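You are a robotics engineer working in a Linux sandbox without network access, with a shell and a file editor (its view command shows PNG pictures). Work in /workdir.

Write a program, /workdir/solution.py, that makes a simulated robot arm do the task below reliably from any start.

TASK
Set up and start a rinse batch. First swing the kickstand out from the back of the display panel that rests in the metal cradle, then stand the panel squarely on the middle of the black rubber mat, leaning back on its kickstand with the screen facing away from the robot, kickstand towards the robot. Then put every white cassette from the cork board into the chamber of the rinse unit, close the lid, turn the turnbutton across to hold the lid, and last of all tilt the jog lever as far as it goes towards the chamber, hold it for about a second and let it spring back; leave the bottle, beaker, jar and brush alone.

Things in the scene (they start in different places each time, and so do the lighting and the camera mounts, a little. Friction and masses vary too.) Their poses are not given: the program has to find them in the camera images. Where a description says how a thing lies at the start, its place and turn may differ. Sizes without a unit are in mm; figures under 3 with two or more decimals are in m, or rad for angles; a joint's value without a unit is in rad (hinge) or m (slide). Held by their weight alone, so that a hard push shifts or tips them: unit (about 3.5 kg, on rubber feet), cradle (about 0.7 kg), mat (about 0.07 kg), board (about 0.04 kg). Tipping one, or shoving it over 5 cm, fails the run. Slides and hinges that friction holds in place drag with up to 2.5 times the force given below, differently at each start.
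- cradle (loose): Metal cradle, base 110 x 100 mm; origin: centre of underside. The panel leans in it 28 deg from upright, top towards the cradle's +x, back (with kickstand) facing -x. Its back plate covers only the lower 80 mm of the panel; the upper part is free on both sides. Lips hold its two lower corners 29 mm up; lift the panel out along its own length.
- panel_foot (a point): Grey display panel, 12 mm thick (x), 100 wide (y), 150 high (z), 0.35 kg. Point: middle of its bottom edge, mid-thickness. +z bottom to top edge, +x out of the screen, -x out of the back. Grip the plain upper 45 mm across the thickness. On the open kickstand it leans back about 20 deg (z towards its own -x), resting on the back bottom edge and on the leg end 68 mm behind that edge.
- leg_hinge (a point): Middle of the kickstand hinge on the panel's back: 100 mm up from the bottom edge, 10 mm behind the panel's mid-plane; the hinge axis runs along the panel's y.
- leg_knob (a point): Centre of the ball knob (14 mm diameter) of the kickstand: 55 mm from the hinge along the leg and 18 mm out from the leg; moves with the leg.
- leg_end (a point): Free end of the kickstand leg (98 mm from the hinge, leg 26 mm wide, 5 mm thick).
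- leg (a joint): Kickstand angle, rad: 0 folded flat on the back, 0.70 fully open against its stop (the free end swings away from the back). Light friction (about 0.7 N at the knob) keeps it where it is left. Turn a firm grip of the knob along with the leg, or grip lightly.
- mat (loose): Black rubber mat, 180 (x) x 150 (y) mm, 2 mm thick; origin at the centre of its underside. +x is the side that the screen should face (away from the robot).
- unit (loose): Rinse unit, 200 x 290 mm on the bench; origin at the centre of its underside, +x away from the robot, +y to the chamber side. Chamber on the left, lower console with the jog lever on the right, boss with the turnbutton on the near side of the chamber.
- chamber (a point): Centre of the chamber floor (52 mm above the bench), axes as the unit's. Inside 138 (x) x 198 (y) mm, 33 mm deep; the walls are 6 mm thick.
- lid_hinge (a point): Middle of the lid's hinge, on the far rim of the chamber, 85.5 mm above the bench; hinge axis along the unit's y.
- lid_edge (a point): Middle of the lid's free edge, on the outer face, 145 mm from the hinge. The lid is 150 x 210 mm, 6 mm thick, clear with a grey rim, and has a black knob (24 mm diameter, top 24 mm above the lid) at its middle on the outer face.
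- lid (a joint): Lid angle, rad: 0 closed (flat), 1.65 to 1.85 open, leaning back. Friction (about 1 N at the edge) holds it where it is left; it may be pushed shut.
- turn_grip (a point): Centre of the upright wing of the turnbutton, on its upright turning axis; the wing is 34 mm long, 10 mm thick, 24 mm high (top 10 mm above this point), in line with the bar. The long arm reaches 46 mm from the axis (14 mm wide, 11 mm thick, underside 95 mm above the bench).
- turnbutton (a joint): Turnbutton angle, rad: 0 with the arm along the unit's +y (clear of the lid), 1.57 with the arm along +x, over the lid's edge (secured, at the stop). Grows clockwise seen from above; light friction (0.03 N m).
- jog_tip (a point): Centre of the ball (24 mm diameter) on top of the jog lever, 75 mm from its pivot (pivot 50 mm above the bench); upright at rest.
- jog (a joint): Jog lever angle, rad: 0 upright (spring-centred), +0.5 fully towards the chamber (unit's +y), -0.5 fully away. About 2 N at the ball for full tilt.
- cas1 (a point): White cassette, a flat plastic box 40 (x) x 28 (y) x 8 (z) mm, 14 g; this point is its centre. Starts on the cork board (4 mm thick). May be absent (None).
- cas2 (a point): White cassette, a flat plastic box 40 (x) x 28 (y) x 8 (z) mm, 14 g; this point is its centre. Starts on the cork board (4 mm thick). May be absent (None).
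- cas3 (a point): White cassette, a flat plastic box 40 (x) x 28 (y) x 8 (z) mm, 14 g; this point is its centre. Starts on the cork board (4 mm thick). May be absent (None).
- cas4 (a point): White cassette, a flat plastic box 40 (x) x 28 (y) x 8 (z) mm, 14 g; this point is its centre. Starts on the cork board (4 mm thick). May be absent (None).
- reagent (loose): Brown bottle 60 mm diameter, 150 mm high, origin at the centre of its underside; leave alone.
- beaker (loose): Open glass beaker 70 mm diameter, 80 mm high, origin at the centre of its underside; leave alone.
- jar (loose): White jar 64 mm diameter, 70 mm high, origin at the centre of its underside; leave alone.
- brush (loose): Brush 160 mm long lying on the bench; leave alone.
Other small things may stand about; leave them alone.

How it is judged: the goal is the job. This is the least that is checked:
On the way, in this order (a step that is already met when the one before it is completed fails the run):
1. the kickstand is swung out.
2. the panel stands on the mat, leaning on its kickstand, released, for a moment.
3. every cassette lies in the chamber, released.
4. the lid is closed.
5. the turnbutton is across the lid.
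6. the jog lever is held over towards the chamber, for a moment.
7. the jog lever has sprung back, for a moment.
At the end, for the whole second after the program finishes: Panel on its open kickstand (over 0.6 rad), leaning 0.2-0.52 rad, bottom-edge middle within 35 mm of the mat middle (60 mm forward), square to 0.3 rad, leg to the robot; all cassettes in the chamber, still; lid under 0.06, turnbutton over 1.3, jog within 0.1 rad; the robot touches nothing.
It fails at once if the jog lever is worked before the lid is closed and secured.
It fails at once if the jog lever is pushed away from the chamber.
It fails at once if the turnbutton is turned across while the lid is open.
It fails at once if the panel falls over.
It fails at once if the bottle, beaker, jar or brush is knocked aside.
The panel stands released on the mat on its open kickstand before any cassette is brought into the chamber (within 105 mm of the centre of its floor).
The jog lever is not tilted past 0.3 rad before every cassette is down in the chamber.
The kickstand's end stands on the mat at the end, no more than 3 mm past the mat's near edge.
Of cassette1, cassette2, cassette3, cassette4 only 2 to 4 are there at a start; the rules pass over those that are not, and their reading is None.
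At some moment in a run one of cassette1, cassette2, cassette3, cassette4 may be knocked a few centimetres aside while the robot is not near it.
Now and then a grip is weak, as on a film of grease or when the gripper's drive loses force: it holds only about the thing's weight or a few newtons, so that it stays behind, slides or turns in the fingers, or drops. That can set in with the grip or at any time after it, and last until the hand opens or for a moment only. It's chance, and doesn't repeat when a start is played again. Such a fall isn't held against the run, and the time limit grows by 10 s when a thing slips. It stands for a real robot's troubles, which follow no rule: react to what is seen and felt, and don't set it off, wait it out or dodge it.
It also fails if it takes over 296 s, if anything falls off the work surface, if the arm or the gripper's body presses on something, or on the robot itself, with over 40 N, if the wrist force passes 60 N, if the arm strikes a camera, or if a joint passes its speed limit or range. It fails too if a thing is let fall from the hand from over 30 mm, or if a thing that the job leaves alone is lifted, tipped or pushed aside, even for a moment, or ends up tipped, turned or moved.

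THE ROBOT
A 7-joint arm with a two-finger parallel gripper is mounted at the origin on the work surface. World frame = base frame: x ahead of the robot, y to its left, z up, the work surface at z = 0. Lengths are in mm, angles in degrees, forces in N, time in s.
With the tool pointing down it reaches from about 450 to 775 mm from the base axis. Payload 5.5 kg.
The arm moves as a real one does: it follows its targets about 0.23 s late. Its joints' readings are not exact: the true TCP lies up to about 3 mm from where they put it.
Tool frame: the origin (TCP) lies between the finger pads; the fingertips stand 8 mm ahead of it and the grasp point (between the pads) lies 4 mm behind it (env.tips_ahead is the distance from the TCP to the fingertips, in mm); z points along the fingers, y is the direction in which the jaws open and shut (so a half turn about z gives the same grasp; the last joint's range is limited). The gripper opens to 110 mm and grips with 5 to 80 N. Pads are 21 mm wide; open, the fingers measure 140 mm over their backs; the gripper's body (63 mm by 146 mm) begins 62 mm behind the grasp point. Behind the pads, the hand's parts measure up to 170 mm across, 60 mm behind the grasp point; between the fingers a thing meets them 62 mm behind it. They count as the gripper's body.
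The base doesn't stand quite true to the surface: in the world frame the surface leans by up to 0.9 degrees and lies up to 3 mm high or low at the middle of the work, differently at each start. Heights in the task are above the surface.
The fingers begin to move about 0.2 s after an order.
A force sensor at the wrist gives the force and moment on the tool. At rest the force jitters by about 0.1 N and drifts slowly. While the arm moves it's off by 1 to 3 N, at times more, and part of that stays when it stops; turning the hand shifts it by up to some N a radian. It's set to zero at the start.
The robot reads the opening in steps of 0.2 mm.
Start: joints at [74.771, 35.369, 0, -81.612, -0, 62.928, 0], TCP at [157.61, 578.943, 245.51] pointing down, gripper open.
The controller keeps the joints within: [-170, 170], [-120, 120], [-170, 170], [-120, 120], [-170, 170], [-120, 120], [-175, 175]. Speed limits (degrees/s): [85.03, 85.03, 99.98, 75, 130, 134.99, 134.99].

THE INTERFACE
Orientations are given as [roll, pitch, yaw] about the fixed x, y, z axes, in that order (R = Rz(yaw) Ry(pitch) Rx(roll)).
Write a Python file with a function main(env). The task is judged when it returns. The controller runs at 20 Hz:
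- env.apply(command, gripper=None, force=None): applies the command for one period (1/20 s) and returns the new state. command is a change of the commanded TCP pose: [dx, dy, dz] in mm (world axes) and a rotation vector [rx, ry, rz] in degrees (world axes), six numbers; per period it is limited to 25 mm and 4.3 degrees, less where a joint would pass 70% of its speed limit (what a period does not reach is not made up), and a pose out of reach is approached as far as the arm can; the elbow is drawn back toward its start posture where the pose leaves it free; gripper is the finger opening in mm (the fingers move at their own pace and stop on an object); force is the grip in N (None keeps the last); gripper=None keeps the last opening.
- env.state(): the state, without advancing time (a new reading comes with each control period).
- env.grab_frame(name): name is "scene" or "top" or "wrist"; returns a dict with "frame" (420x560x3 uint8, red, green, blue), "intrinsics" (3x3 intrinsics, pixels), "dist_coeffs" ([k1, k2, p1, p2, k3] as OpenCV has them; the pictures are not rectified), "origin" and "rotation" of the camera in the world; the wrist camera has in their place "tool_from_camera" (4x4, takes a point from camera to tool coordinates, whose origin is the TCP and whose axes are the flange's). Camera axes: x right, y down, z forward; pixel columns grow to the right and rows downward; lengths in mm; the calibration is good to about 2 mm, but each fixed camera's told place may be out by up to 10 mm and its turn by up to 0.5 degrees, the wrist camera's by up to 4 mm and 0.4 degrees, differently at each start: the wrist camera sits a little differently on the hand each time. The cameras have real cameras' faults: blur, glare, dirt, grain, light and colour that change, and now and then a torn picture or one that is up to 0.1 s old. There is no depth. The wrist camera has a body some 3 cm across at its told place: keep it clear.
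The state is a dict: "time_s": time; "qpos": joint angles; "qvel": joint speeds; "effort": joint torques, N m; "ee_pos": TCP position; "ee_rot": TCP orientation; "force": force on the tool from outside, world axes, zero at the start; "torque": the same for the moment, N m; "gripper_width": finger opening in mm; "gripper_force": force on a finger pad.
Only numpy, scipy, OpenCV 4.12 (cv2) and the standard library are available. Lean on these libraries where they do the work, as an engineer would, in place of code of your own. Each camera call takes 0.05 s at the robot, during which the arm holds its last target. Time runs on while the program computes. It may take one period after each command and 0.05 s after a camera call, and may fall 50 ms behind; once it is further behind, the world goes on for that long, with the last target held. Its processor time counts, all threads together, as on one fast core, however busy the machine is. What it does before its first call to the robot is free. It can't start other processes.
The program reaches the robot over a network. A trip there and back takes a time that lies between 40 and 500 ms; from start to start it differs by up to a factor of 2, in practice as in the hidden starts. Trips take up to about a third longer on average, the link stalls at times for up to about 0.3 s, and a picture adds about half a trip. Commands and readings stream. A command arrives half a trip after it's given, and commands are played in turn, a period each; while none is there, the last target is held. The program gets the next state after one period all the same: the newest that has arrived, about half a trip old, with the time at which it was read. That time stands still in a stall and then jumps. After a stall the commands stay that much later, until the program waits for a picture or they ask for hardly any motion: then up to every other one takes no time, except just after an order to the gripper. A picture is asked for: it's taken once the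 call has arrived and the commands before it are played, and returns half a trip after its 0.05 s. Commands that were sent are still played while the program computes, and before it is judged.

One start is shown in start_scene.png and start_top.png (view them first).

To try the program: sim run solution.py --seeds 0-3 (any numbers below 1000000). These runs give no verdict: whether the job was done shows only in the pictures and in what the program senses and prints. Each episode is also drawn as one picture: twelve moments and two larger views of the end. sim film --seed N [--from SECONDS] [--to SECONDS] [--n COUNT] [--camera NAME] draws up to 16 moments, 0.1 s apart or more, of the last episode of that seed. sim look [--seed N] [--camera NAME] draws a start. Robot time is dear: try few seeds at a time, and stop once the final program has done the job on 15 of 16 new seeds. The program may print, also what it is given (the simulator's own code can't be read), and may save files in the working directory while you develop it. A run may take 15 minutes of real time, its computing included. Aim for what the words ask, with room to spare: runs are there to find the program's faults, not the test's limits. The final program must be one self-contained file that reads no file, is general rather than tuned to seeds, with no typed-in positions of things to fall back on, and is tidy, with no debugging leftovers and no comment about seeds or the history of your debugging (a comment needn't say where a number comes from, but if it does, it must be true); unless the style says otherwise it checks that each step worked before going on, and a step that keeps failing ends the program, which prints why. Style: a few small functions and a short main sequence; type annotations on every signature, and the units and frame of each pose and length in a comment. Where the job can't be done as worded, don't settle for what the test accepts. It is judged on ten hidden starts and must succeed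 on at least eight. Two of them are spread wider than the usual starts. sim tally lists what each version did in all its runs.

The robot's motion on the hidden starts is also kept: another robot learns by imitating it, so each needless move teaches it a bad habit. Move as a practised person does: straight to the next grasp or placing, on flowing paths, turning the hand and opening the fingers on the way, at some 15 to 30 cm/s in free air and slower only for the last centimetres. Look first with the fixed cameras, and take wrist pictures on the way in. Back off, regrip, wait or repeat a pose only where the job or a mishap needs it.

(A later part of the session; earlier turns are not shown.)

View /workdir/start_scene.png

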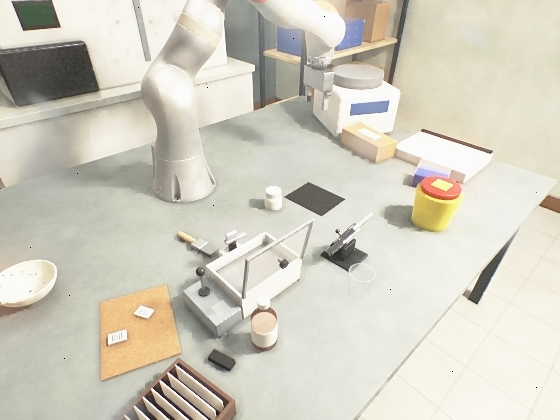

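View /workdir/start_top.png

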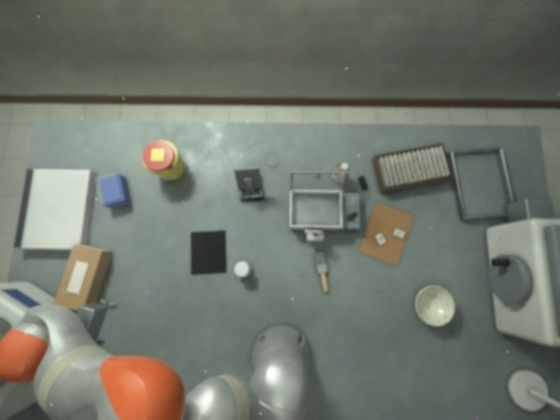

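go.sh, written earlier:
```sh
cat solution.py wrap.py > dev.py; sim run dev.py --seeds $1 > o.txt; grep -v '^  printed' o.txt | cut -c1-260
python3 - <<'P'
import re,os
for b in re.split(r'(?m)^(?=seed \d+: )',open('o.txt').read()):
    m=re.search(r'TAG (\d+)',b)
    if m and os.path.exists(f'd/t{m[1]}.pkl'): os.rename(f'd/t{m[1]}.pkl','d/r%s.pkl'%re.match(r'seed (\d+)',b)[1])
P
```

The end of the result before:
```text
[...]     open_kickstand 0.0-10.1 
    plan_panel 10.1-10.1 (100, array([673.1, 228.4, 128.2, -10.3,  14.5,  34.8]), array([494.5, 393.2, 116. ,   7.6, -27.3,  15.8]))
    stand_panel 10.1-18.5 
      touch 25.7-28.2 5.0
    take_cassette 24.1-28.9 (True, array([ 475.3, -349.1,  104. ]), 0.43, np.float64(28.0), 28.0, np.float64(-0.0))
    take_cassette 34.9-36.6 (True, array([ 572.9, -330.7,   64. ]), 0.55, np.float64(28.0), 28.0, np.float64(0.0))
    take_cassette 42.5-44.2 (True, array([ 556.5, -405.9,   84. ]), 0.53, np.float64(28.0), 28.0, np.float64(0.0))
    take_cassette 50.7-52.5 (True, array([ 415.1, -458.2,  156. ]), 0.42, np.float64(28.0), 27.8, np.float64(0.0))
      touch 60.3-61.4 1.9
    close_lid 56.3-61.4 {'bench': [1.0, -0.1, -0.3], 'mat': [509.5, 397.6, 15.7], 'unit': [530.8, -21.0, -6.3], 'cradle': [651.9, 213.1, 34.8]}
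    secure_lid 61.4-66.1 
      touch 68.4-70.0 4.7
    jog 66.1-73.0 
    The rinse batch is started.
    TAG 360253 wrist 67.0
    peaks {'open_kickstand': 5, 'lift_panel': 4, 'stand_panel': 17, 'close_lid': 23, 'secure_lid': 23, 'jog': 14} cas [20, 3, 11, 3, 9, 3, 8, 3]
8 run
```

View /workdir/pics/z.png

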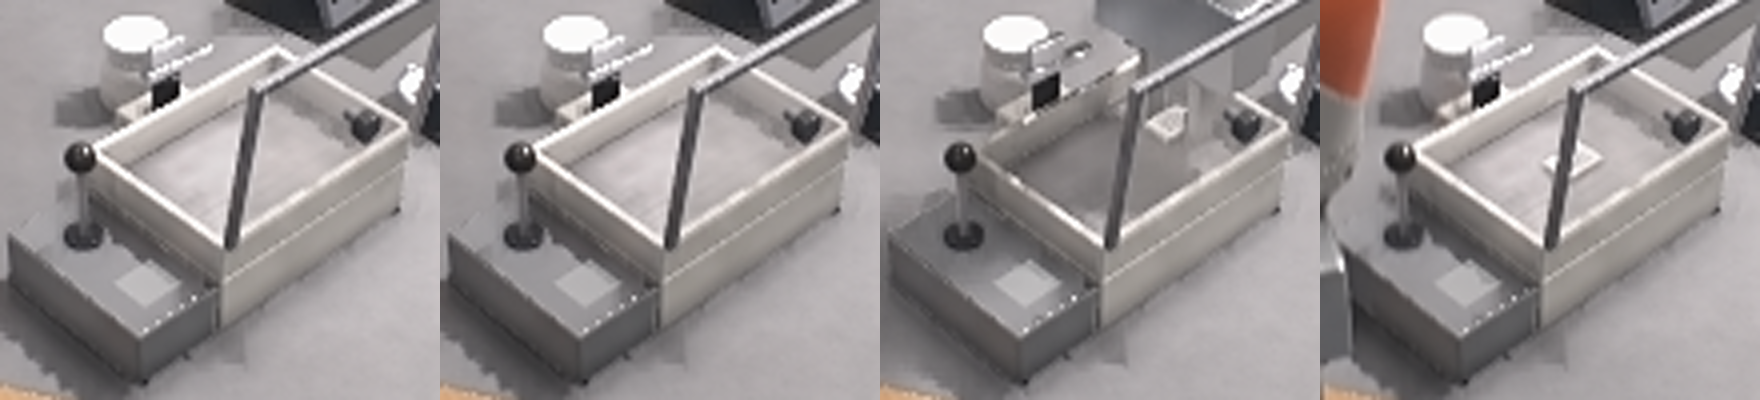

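```bash
cd /workdir && cat solution.py | sed -n 1,520p
```

```bash
cd /workdir && sed -n 520,1100p solution.py
```

```bash
cd /workdir && cat wrap.py go.sh tr.py ed.py off2.py; ls -t pics | head -12; cat o.txt | head -300
```

```text
"""Set up and start a rinse batch.

Lengths are in mm, angles in degrees, forces in N and times in s. A Frame is a 4x4 pose, in the
world unless its comment names another frame.

The known shapes of the things and of the robot's own hand are drawn into the camera pictures and
compared with them. One least-squares fit then gives the poses of the things, the lean of the bench
and the mounting errors of the cameras. Heights that matter are finished by touch.
"""
from itertools import product
from typing import Any, Callable, Iterable, NamedTuple, Optional, Sequence

import cv2
import numpy as np
from scipy.optimize import least_squares
from scipy.spatial import ConvexHull
from scipy.spatial.transform import Rotation

Array = np.ndarray
Frame = np.ndarray
Vector = Sequence[float] | np.ndarray


class StepFailed(Exception):
    """A step of the job did not work; the message says why."""


# ---------------------------------------------------------------- geometry

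def frame(pos: Vector = (0, 0, 0), turn: Vector = (0, 0, 0)) -> Frame:
    """Pose from a position (mm) and a rotation vector (degrees), both in the parent frame."""
    pose = np.eye(4)
    pose[:3, :3] = cv2.Rodrigues(np.radians(np.asarray(turn, float)))[0]
    pose[:3, 3] = pos
    return pose


def rpy_frame(pos: Vector, rpy: Vector) -> Frame:
    """Pose from a position (mm) and roll, pitch, yaw (degrees), as the robot reports them."""
    return frame(pos, Rotation.from_euler("xyz", rpy, degrees=True).as_rotvec(degrees=True))


def at(pose: Frame, points: Any) -> Array:
    """Points given in `pose` (mm), expressed in its parent frame."""
    return np.asarray(points, float) @ pose[:3, :3].T + pose[:3, 3]


DOWN = frame(turn=(0, 180, 0))  # tool pointing down, jaws along y, wrist camera on the +x side


def hand(pos: Vector, heading: float = 0, tilt: float = 0) -> Frame:
    """Tool pose in a parent frame: TCP at `pos` (mm), turned about z by `heading`, and leaning
    towards +x by `tilt` (degrees)."""
    return frame(pos, (0, tilt, 0)) @ frame(turn=(0, 0, heading)) @ DOWN


class Part(NamedTuple):
    """A convex solid in the frame of the thing that it belongs to."""
    points: Array  # corners, mm
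    planes: Array  # outward normal and offset (mm) of each face
    faceted: bool  # whether each face has a shade of its own


Shape = list[Part]


def hull(points: Array, faceted: bool = False) -> Part:
    """The convex solid spanned by `points` (mm)."""
    return Part(points, np.unique(ConvexHull(points).equations.round(6), axis=0), faceted)


def box(x: Vector, y: Vector, z: Vector, pose: Frame = np.eye(4)) -> Part:
    """A box given by its extents (mm) along the axes of `pose`."""
    return hull(at(pose, list(product(x, y, z))), faceted=True)


def lathe(centre: Vector, profile: Iterable[tuple[float, float]]) -> Part:
    """A round solid with (radius, height) `profile` about the z axis through `centre` (mm)."""
    a = np.linspace(0, 2 * np.pi, 16, endpoint=False)
    return hull(np.vstack([np.c_[r * np.cos(a), r * np.sin(a), z + 0 * a] for r, z in profile]) + centre)


def ball(centre: Vector, radius: float) -> Part:
    """A ball (mm); the corners lie a little outside it, so that the faces follow its surface."""
    latitudes = np.radians([-70, -35, 0, 35, 70])
    return lathe(centre, 1.03 * radius * np.c_[np.cos(latitudes), np.sin(latitudes)])


def distance(points: Array, shape: Shape) -> Array:
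    """A lower bound on the distance (mm) from each point to the shape, in the shape's frame."""
    return np.min([(points @ p.planes[:, :3].T + p.planes[:, 3]).max(1) for p in shape], axis=0)


# ---------------------------------------------------------------- the things' shapes

SEAT = frame((-28.8, 0, 23), (0, 28, 0))  # the panel's foot, cradle frame
LEG_HINGE = np.array([-10.0, 0, 100])  # mm, panel frame
LEG_KNOB = np.array([-18.0, 0, -55])  # mm from the hinge with the leg flat, panel frame
LEG_FOLDED, LEG_OPEN = 2.5, 40.1  # degrees: the leg rests just off the back, and its stop

# The unit frame used here has the unit's axes and lies on the bench under the chamber's centre.
FLOOR_Z, CONSOLE_Z = 52.0, 50.0  # mm, unit frame
LID_HINGE = np.array([73.0, 0, 85.5])  # mm, unit frame
WING = np.array([-100.0, 0, 118])  # mm, unit frame: where the turnbutton is gripped
JOG_PIVOT = np.array([-31.0, -145, 50])  # mm, unit frame
JOG_LENGTH, JOG_FULL = 75.0, 28.6  # mm, degrees
BOARD_SIZE = np.array([115.0, 85, 4])  # mm, board frame: half length, half width, thickness


def on_leg(angle: float) -> Array:
    """The knob's centre (mm, panel frame) with the kickstand at `angle` (degrees)."""
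    return at(frame(LEG_HINGE, (0, angle, 0)), LEG_KNOB)


def on_lid(angle: float, point: Any) -> Array:
    """A point given from the hinge of the closed lid (mm), in the unit frame at `angle` (degrees)."""
    return at(frame(LID_HINGE, (0, angle, 0)), point)


def jog_tip(angle: float) -> Array:
    """The jog ball's centre (mm, unit frame) when tilted towards the chamber by `angle` (degrees)."""
    return at(frame(JOG_PIVOT, (-angle, 0, 0)), (0, 0, JOG_LENGTH))


CONSOLE = box((-75, 75), (-183, -105), (8, CONSOLE_Z))
LID_CORNERS = list(product((-150, 0), (-105, 105), (0, 6)))  # mm from the hinge, lid closed
OPEN_LID = [hull(np.vstack([on_lid(angle, LID_CORNERS) for angle in (94.5, 106)]))]  # wherever it leans
SHAPES: dict[str, Shape] = {  # mm, each in its own frame
    "mat": [box((-90, 90), (-75, 75), (0, 2))],
    "board": [box((-115, 115), (-85, 85), (0, 4))],
    "unit": [
        box((-75, -69), (-105, 105), (8, 85)), box((69, 75), (-105, 105), (8, 85)),
        box((-69, 69), (99, 105), (8, 85)), box((-69, 69), (-105, -99), (8, 85)),
        box((-69, 69), (-99, 99), (8, FLOOR_Z)), CONSOLE, box((-125, -75), (-32, 32), (8, 58)),
        lathe(WING, [(9, -60), (9, -23)]), box((-7, 7), (-17, 46), (-23, -12), frame(WING)),
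        box((-5, 5), (-17, 17), (-12, 10), frame(WING)),
        lathe(JOG_PIVOT, [(16, 0), (16, 4)]), lathe(JOG_PIVOT, [(4, 0), (4, 70)]), ball(jog_tip(0), 12)],
    "cradle": [
        box((-55, 55), (-50, 50), (0, 7)), box((10.5, 16.5), (-31, 31), (0, 56)),
        box((6, 10), (-50, 50), (-3, 82), SEAT), box((-13.5, 6), (-50, 50), (-6, 0), SEAT),
        box((-13.5, 6), (38, 50), (-3, 29), SEAT), box((-13.5, 6), (-50, -38), (-3, 29), SEAT),
        box((-6, 6), (-50, 50), (0, 150), SEAT), box((-12.5, -7.5), (-13, 13), (2, 100), SEAT),
        box((-13, -6), (-18, 18), (96.5, 103.5), SEAT), ball(at(SEAT, on_leg(LEG_FOLDED)), 7)],
}

FINGER, TIPS = 14.5, 8.0  # mm, tool frame: a finger's thickness, and its tip ahead of the TCP
HAND_BODY = box((-24.7, 24.7), (-71.8, 71.8), (-138.5, -69.3))
FLANGE = [lathe((0, 0, 0), [(32, -138), (32, -150)]), lathe((0, 0, 0), [(32, -150), (50, -169), (50, -215)])]


def gripper_shape(opening: float) -> Shape:
    """The gripper's body, fingers and pads (mm, tool frame)."""
    parts = [HAND_BODY]
    for side in (-1, 1):
        face, pad, back = side * (opening / 2 + np.array([0, 3.2, FINGER]))
        parts += [box((-10.5, 10.5), (pad, back), (-69.3, TIPS)), box((-10.5, 10.5), (face, pad), (-18.5, TIPS))]
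    return parts


def hand_spheres(opening: float) -> Array:
    """Spheres (x, y, z, radius; mm, tool frame) that outline the fingers, body, camera and wrist."""
    out = opening / 2 + FINGER
    fingers = product((-10.5, 10.5), (-out, out), (-60, -40, -20, 0, TIPS), [0])
    body = product(np.linspace(-32, 32, 6), np.linspace(-80, 80, 13), (-64, -100, -140), [0])
    return np.array([*fingers, *body, (-67, 6, -129, 22), (0, 0, -190, 55), (0, 0, -270, 85)], float)


# ---------------------------------------------------------------- the arm

PERIOD = 0.05  # s
FAST, NEAR, SLOW = 280.0, 110.0, 45.0  # mm/s
ACCELERATION = 800.0  # mm/s^2
PATH_SCALE = np.array([1, 1, 1, 3.8, 3.8, 3.8])  # mm of path per mm or degree
JOINT_SPEED = 0.58 * np.array([85, 85, 75, 130, 135, 135])  # degrees/s allowed to joints 1, 2, 4 to 7
SHOULDER = np.array([0, 0, 360.0])  # mm, world
UPPER_ARM, FOREARM, HAND_LENGTH = 420.0, 400.0, 275.5  # mm
REACH = (421.0, 812.0)  # mm from shoulder to wrist


def to_coords(pose: Frame) -> Array:
    """Tool pose as world x, y, z (mm), tilt about x and y, and heading (degrees). The heading is
    taken within half a turn of the arm's own, which is the last joint's range."""
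    up = -pose[:3, 2]
    tilt = np.array([-up[1], up[0], 0]) * np.degrees(np.arccos(min(up[2], 1))) / max(np.hypot(*up[:2]), 1e-9)
    upright = frame(turn=-tilt) @ pose @ DOWN
    heading, azimuth = np.degrees(np.arctan2((upright[1, 0], pose[1, 3]), (upright[0, 0], pose[0, 3])))
    return np.r_[pose[:3, 3], tilt[:2], azimuth + (heading - azimuth + 180) % 360 - 180]


def orientation(coords: Array) -> Rotation:
    """The tool's orientation in the world, for one or many rows of coordinates."""
    tilt, heading = (Rotation.from_rotvec(coords[..., 3:] * axes, degrees=True) for axes in ([1, 1, 0], [0, 0, 1]))
    return tilt * heading * Rotation.from_matrix(DOWN[:3, :3])


def reachable(pose: Frame) -> bool:
    """Whether the elbow's range allows this tool pose."""
    return REACH[0] <= np.linalg.norm(at(pose, (0, 0, -HAND_LENGTH)) - SHOULDER) <= REACH[1]


def keep_in_reach(path: Array) -> tuple[Array, Array]:
    """The path's coordinates pulled into the arm's reach, and the angles (degrees) of joints 1, 2
    and 4 to 7 along it with the elbow straight up."""
    turn = orientation(path)
    wrist = path[:, :3] - turn.apply((0, 0, HAND_LENGTH)) - SHOULDER
    wanted = np.linalg.norm(wrist, axis=1)
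    span = np.clip(wanted, *REACH)
    bend = np.arccos((span ** 2 - UPPER_ARM ** 2 - FOREARM ** 2) / (2 * UPPER_ARM * FOREARM))
    swing = np.arctan2(wrist[:, 1], wrist[:, 0])
    lift = np.arccos(wrist[:, 2] / wanted) - np.arctan2(FOREARM * np.sin(bend), UPPER_ARM + FOREARM * np.cos(bend))
    last = (Rotation.from_euler("ZY", np.c_[swing, lift + bend]).inv() * turn).as_euler("ZYZ")
    pulled = np.c_[path[:, :3] + wrist * (span / wanted - 1)[:, None], path[:, 3:]]
    return pulled, np.degrees(np.unwrap(np.c_[swing, lift, bend, last], axis=0))


class Leg(NamedTuple):
    """One straight stretch of a path."""
    goal: Array  # tool coordinates
    speed: float  # mm/s
    blend: float  # mm before and after the goal over which the corner is rounded
    opening: Optional[float]  # mm, ordered as the stretch begins
    grip: Optional[float]  # N, likewise


def rounded_path(start: Array, legs: list[Leg]) -> tuple[Array, Array]:
    """Closely spaced tool coordinates along the legs, and the leg that each belongs to."""
    corners = np.array([start, *(leg.goal for leg in legs)])
    lengths = np.linalg.norm(np.diff(corners, axis=0) * PATH_SCALE, axis=1) + 1e-6
    points, owner = [start], [0]
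    for i, leg in enumerate(legs):
        cut = min(leg.blend, lengths[i] / 2, lengths[i + 1] / 2) if i + 1 < len(legs) else 0
        before = leg.goal + (corners[i] - leg.goal) * cut / lengths[i]
        points += list(np.linspace(points[-1], before, 4 + int(lengths[i] / 6))[1:])
        owner += [i] * (len(points) - len(owner))
        if cut:
            after = leg.goal + (corners[i + 2] - leg.goal) * cut / lengths[i + 1]
            points += [(1 - u) ** 2 * before + 2 * u * (1 - u) * leg.goal + u * u * after for u in np.arange(1, 9) / 8]
            owner += [i] * 4 + [i + 1] * 4
    distinct = np.r_[True, np.abs(np.diff(points, axis=0)).max(1) > 1e-7]
    return np.array(points)[distinct], np.array(owner)[distinct]


def timed_path(start: Array, legs: list[Leg]) -> list[tuple[Array, Leg]]:
    """Tool coordinates for each control period, within the limits on speed and acceleration."""
    path, owner = rounded_path(start, legs)
    if len(path) < 3:
        return [(legs[-1].goal, legs[-1])]
    path, joints = keep_in_reach(path)
    steps = np.diff(path, axis=0) * PATH_SCALE
    lengths = np.linalg.norm(steps, axis=1) + 1e-9
    by_joints = lengths / (np.abs(np.diff(joints, axis=0)) / JOINT_SPEED + 1e-9).max(1)
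    limit = np.minimum([legs[i].speed for i in owner[1:]], by_joints)
    curvature = np.linalg.norm(np.diff(steps / lengths[:, None], axis=0), axis=1) / lengths[1:] + 1e-9
    speed = np.r_[0, np.min([limit[1:], limit[:-1], np.sqrt(1.5 * ACCELERATION / curvature)], axis=0), 0]
    run = np.r_[0, np.cumsum(lengths)]
    speed = np.sqrt((speed ** 2 + 2 * ACCELERATION * np.abs(run[:, None] - run)).min(1))
    times = np.r_[0, np.cumsum(2 * lengths / (speed[1:] + speed[:-1]))]
    ticks = np.minimum(np.arange(PERIOD, times[-1] + PERIOD, PERIOD), times[-1])
    samples = np.column_stack([np.interp(ticks, times, column) for column in path.T])
    return [(sample, legs[owner[i]]) for sample, i in zip(samples, np.searchsorted(times, ticks))]


class Arm:
    """Streams smooth moves to the robot and keeps track of the commanded pose."""

    def __init__(self, env: Any) -> None:
        self.env = env
        self.state = env.state()
        self.coords = to_coords(self.tool())  # as commanded
        self.opening = self.width()  # mm, as commanded
        self.grip = 10.0  # N
        self.legs: list[Leg] = []

    def tool(self) -> Frame:
        """The measured tool pose."""
        return rpy_frame(self.state["ee_pos"], self.state["ee_rot"])

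    def width(self) -> float:
        """The measured opening, mm."""
        return self.state["gripper_width"]

    def step(self, coords: Array) -> None:
        """Command these tool coordinates for one period."""
        turn = (orientation(coords) * orientation(self.coords).inv()).as_rotvec(degrees=True)
        self.state = self.env.apply(np.r_[coords[:3] - self.coords[:3], turn], self.opening, self.grip)
        self.coords = coords

    def wait(self, seconds: float, until: Callable[[], bool] = lambda: False) -> bool:
        """Hold the pose for that long, or until the condition holds (then True)."""
        for _ in range(round(seconds / PERIOD)):
            if until():
                return True
            self.step(self.coords)
        return False

    def settle(self) -> None:
        """Let the arm catch up with its target."""
        self.wait(1.2, lambda: np.abs((to_coords(self.tool()) - self.coords) * PATH_SCALE).max() < 0.6)

    def via(self, pose: Frame, speed: float = FAST, blend: float = 50, opening: Optional[float] = None,
            grip: Optional[float] = None) -> None:
        """Add a tool pose that the next move passes without stopping (mm/s, mm, mm, N)."""
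        self.legs.append(Leg(to_coords(pose), speed, blend, opening, grip))

    def move(self, pose: Frame, speed: float = FAST, opening: Optional[float] = None, resistance: float = np.inf,
             until: Callable[[], bool] = lambda: False) -> bool:
        """Move to a tool pose (mm/s, mm). Stops short and returns True if the last stretch meets
        `resistance` N more than at its start, or if the condition comes true."""
        self.via(pose, speed, opening=opening)
        legs, self.legs = self.legs, []
        travel = legs[-1].goal[:3] - (legs[-2].goal if len(legs) > 1 else self.coords)[:3]
        travel /= np.linalg.norm(travel) + 1e-9
        before = self.state["force"]
        for coords, leg in timed_path(self.coords, legs):
            self.opening = self.opening if leg.opening is None else leg.opening
            self.grip = leg.grip or self.grip
            self.step(coords)
            if leg is not legs[-1]:
                before = (before + self.state["force"]) / 2
            elif (before - self.state["force"]) @ travel > resistance:
                self.recoil()
                return True
            if until():
                return True
        return False

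    def recoil(self) -> None:
        """Take back the part of the command that the arm has not yet carried out."""
        reached = np.r_[self.state["ee_pos"], self.coords[3:]]
        for coords in np.linspace(self.coords, reached, 2 + int(np.linalg.norm(reached - self.coords) / 7))[1:]:
            self.step(coords)

    def touch(self, direction: Vector, depth: float, lead: float, back: float) -> Optional[Array]:
        """Feel up to `depth` mm along a world direction and draw back `back` mm on contact; returns
        the TCP (mm, world) at contact, if any. The arm is stiff, so the force is bounded by never
        commanding more than `lead` mm ahead of it."""
        direction, start, before = np.asarray(direction), self.coords[:3], self.state["force"]
        for _ in range(160):
            reached = self.state["ee_pos"]
            if (before - self.state["force"]) @ direction > 4.5:
                self.step(np.r_[reached - back * direction, self.coords[3:]])
                return reached
            if (reached - start) @ direction > depth:
                break
            ahead = (self.coords[:3] - reached) @ direction
            self.step(self.coords + np.r_[direction * np.clip(lead - ahead, 0, lead / 4), 0, 0, 0])
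        return None

    def twist(self, angle: float) -> None:
        """Turn the hand by `angle` degrees about the upright, giving way to whatever it holds."""
        heading = self.coords[5]
        for share in np.linspace(0, 1, 8 + int(abs(angle) / 3)):
            loaded = np.linalg.norm(self.state["force"]) > 4
            position = self.state["ee_pos"] + 0.02 * self.state["force"] if loaded else self.coords[:3]
            self.step(np.r_[position, self.coords[3:5], heading + angle * (share + np.sin(share * np.pi / 2) ** 2) / 2])

    def holds(self, size: float) -> bool:
        """Whether the fingers are about `size` mm apart."""
        return abs(self.width() - size) < 3

    def pinch(self, size: float, force: float) -> None:
        """Close gently, with that force (N), on a thing `size` mm wide."""
        self.grip = force
        while self.opening > size - 4:
            self.opening -= 4
            self.step(self.coords)
        self.opening = 0
        self.wait(0.15)
        self.wait(1.0, lambda: self.state["gripper_force"] > force / 2 or self.width() < size - 4)
        self.wait(0.1)

    def release(self, opening: float) -> None:
        """Open to `opening` mm, and go on as soon as the fingers are on their way."""
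        clear = min(self.width() + 4, opening - 1)
        self.opening = opening
        self.wait(1.5, lambda: self.width() > clear)


def raised(arm: Arm, height: float) -> Frame:
    """The commanded tool pose, taken straight up to at least that height (mm, world)."""
    return frame((*arm.coords[:2], max(arm.coords[2], height)), orientation(arm.coords).as_rotvec(degrees=True))


# ---------------------------------------------------------------- comparing shapes with pictures

PATCH, FINE = 8, 3  # px along a patch's side; rays along a pixel's side
BLUR = {"top": 1.25, "scene": 0.65, "wrist": 0.9}  # px
Channel = Callable[[Array], Array]


class View(NamedTuple):
    """A rectified picture."""
    camera: str
    image: Array
    intrinsics: Array  # px
    told: Frame  # the camera's pose as reported


class Match(NamedTuple):
    """Where patches of a shape were found in a view."""
    points: Array  # mm, in the shape's frame
    pixels: Array  # px
    weights: Array  # 2x2 per patch, 1/px
    slack: Array  # weighted patterns of error that say nothing about the pose: bloom and scale
    score: float  # how much of the picture the shape explains


def take_view(arm: Arm, camera: str, count: int = 1) -> View:
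    """The median of `count` pictures. Wrist pictures are halved in size, and need the arm at rest."""
    shots = [arm.env.grab_frame(camera) for _ in range(count)]
    arm.state = arm.env.state()
    shot, intrinsics = shots[0], shots[0]["intrinsics"]
    image = np.median([s["frame"] for s in shots], axis=0) if count > 1 else shot["frame"]
    image = cv2.undistort(image.astype("f4"), intrinsics, shot["dist_coeffs"])
    if camera != "wrist":
        return View(camera, image, intrinsics, rpy_frame(shot["origin"], shot["rotation"]))
    halve = np.array([[0.5, 0, -0.25], [0, 0.5, -0.25], [0, 0, 1]])
    image = cv2.resize(image, None, fx=0.5, fy=0.5, interpolation=cv2.INTER_AREA)
    return View(camera, image, halve @ intrinsics, arm.tool() @ shot["tool_from_camera"])


def project(view: View, points: Array) -> Array:
    """Pixels of points given in the camera frame (mm)."""
    scaled = points @ view.intrinsics.T
    return scaled[..., :2] / scaled[..., 2:]


def grey(image: Array) -> Array:
    """Brightness."""
    return image @ np.full(3, 1 / 3, "f4")


def log_grey(image: Array) -> Array:
    """Brightness on a scale on which contrasts do not depend on the light."""
    return np.log(grey(image) + 12)


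def orange(image: Array) -> Array:
    """Red over blue, which picks out the cork."""
    return image[..., 0] - image[..., 2]


def render(view: View, parts: list[tuple[Part, Frame]], corner: Array, size: Array) -> tuple[Array, Array, list[int]]:
    """Cast rays through a window (px) at parts posed in the camera frame. Returns each ray's face
    number (0 for none) and inverse depth (1/mm), and the first face number of each part."""
    x, y = (((corner[k] + (np.arange(size[k] * FINE) + 0.5) / FINE - 0.5 - view.intrinsics[k, 2])
             / view.intrinsics[k, k]).astype("f4") for k in (0, 1))
    faces, nearness, first = np.zeros((len(y), len(x)), int), np.zeros((len(y), len(x)), "f4"), [1]
    for part, pose in parts:
        normals = part.planes[:, :3] @ pose[:3, :3].T
        offsets = normals @ pose[:3, 3] - part.planes[:, 3]
        points = at(pose, part.points)
        outline = (project(view, np.maximum(points, (-np.inf, -np.inf, 1))) - corner + 0.5) * FINE
        (u0, v0), (u1, v1) = np.clip([outline.min(0), outline.max(0) + 1], 0, size * FINE).astype(int)
        a, b, c = (normals / offsets[:, None]).astype("f4").T[..., None, None]
        planes = a * x[u0:u1] + (b * y[v0:v1, None] + c)
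        front = planes[offsets < 0]
        entry = front.min(0)
        hit = (entry > planes[offsets > 0].max(0)) & (entry > nearness[v0:v1, u0:u1])
        nearness[v0:v1, u0:u1][hit] = entry[hit]
        faces[v0:v1, u0:u1][hit] = first[-1] + (front[:, hit].argmin(0) if part.faceted else 0)
        first.append(first[-1] + (len(front) if part.faceted else 1))
    return faces, nearness, first


def patches(image: Array) -> Array:
    """An image cut into patches, indexed by patch, pixel and channel."""
    rows, columns = image.shape[0] // PATCH, image.shape[1] // PATCH
    return image.reshape(rows, PATCH, columns, PATCH, -1).swapaxes(1, 2).reshape(rows * columns, PATCH ** 2, -1)


def align(cover: Array, keep: Array, image: Array, search: int) -> tuple[Array, Array, Array, float]:
    """Fit the kept patches of a drawing (`cover`: each face's share of each pixel) to an image that
    is `search` px larger all round, with a free shade for each face in each patch. Returns each
    patch's shift (px), its weight, the shift that blooming would cause, and the score."""
    main = np.argsort(-patches(cover)[keep].sum(1), axis=1)[:, None, :7]
    drawn, down, right = (np.take_along_axis(patches(c)[keep], main, 2) for c in (cover, *np.gradient(cover, axis=(0, 1))))
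    shader = np.linalg.solve(drawn.mT @ drawn + 0.05 * np.eye(drawn.shape[2], dtype="f4"), drawn.mT)
    span = 2 * search + 1
    seen = patches(np.lib.stride_tricks.sliding_window_view(image, (span, span)))[keep]
    seen = seen - seen.mean(1, keepdims=True)
    shades = shader @ seen
    error = seen - drawn @ shades
    noise = 1 + (0.02 * image.mean()) ** 2
    scores = np.log((seen.var(1) + noise) / (error.var(1) + noise)).sum(0)
    best = scores.argmax()
    error, down, right = error[..., [best]], down @ shades[..., [best]], right @ shades[..., [best]]
    slope = np.concatenate([-right, -down, np.hypot(right, down)], axis=2)
    slope = slope - drawn @ (shader @ slope)
    normal, pull = slope.mT @ slope, slope.mT @ error
    rest = error - slope @ np.linalg.solve(normal + 0.1 * (error.var(1)[..., None] + noise) * np.eye(3), pull)
    variance = 4 * (rest.var(1)[..., None] + noise)
    information = normal[:, :2, :2] / variance
    moves = np.linalg.solve(information + 0.02 * np.eye(2), np.concatenate([pull, normal[..., 2:]], 2)[:, :2] / variance)
    strength, axes = np.linalg.eigh(information)
    weights = np.sqrt(np.maximum(strength, 0) / (1 + strength * 0.3 ** 2))[..., None] * axes.mT
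    shift = np.array([best % span, best // span]) - search + np.clip(moves[..., 0], -2, 2)
    return shift, weights, moves[..., 1], float(scores[best])


def match(view: View, shape: Shape, pose: Frame, hiding: list[tuple[Shape, Frame]], search: int,
          channel: Channel = grey) -> Optional[Match]:
    """Find a shape within `search` px of where `pose` puts it, leaving out the patches that other
    shapes take up. All poses are in the camera frame."""
    points = at(pose, np.vstack([part.points for part in shape]))
    outline = project(view, points[points[:, 2] > 5])
    corner = np.maximum(outline.min(0) - 4, search).astype(int)
    end = np.minimum(outline.max(0) + 4 + PATCH, np.array(view.image.shape[1::-1]) - search).astype(int)
    width, height = size = (end - corner) // PATCH * PATCH
    if size.min() <= 0:
        return None
    faces, nearness, first = render(view, [(p, t) for s, t in [(shape, pose), *hiding] for p in s], corner, size)
    own, count = first[len(shape)], first[-1]
    pixel = (np.arange(height * FINE) // FINE * width)[:, None] + np.arange(width * FINE) // FINE
    cover = np.bincount((pixel * count + faces).ravel(), minlength=height * width * count)
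    cover = cover.reshape(height, width, count).astype("f4") / FINE ** 2
    share = patches(cover).mean(1)
    keep = (share[:, 1:own].sum(1) > 0.04) & (share.max(1) < 0.96) & (share[:, own:].sum(1) < 0.03)
    if not keep.any():
        return None
```

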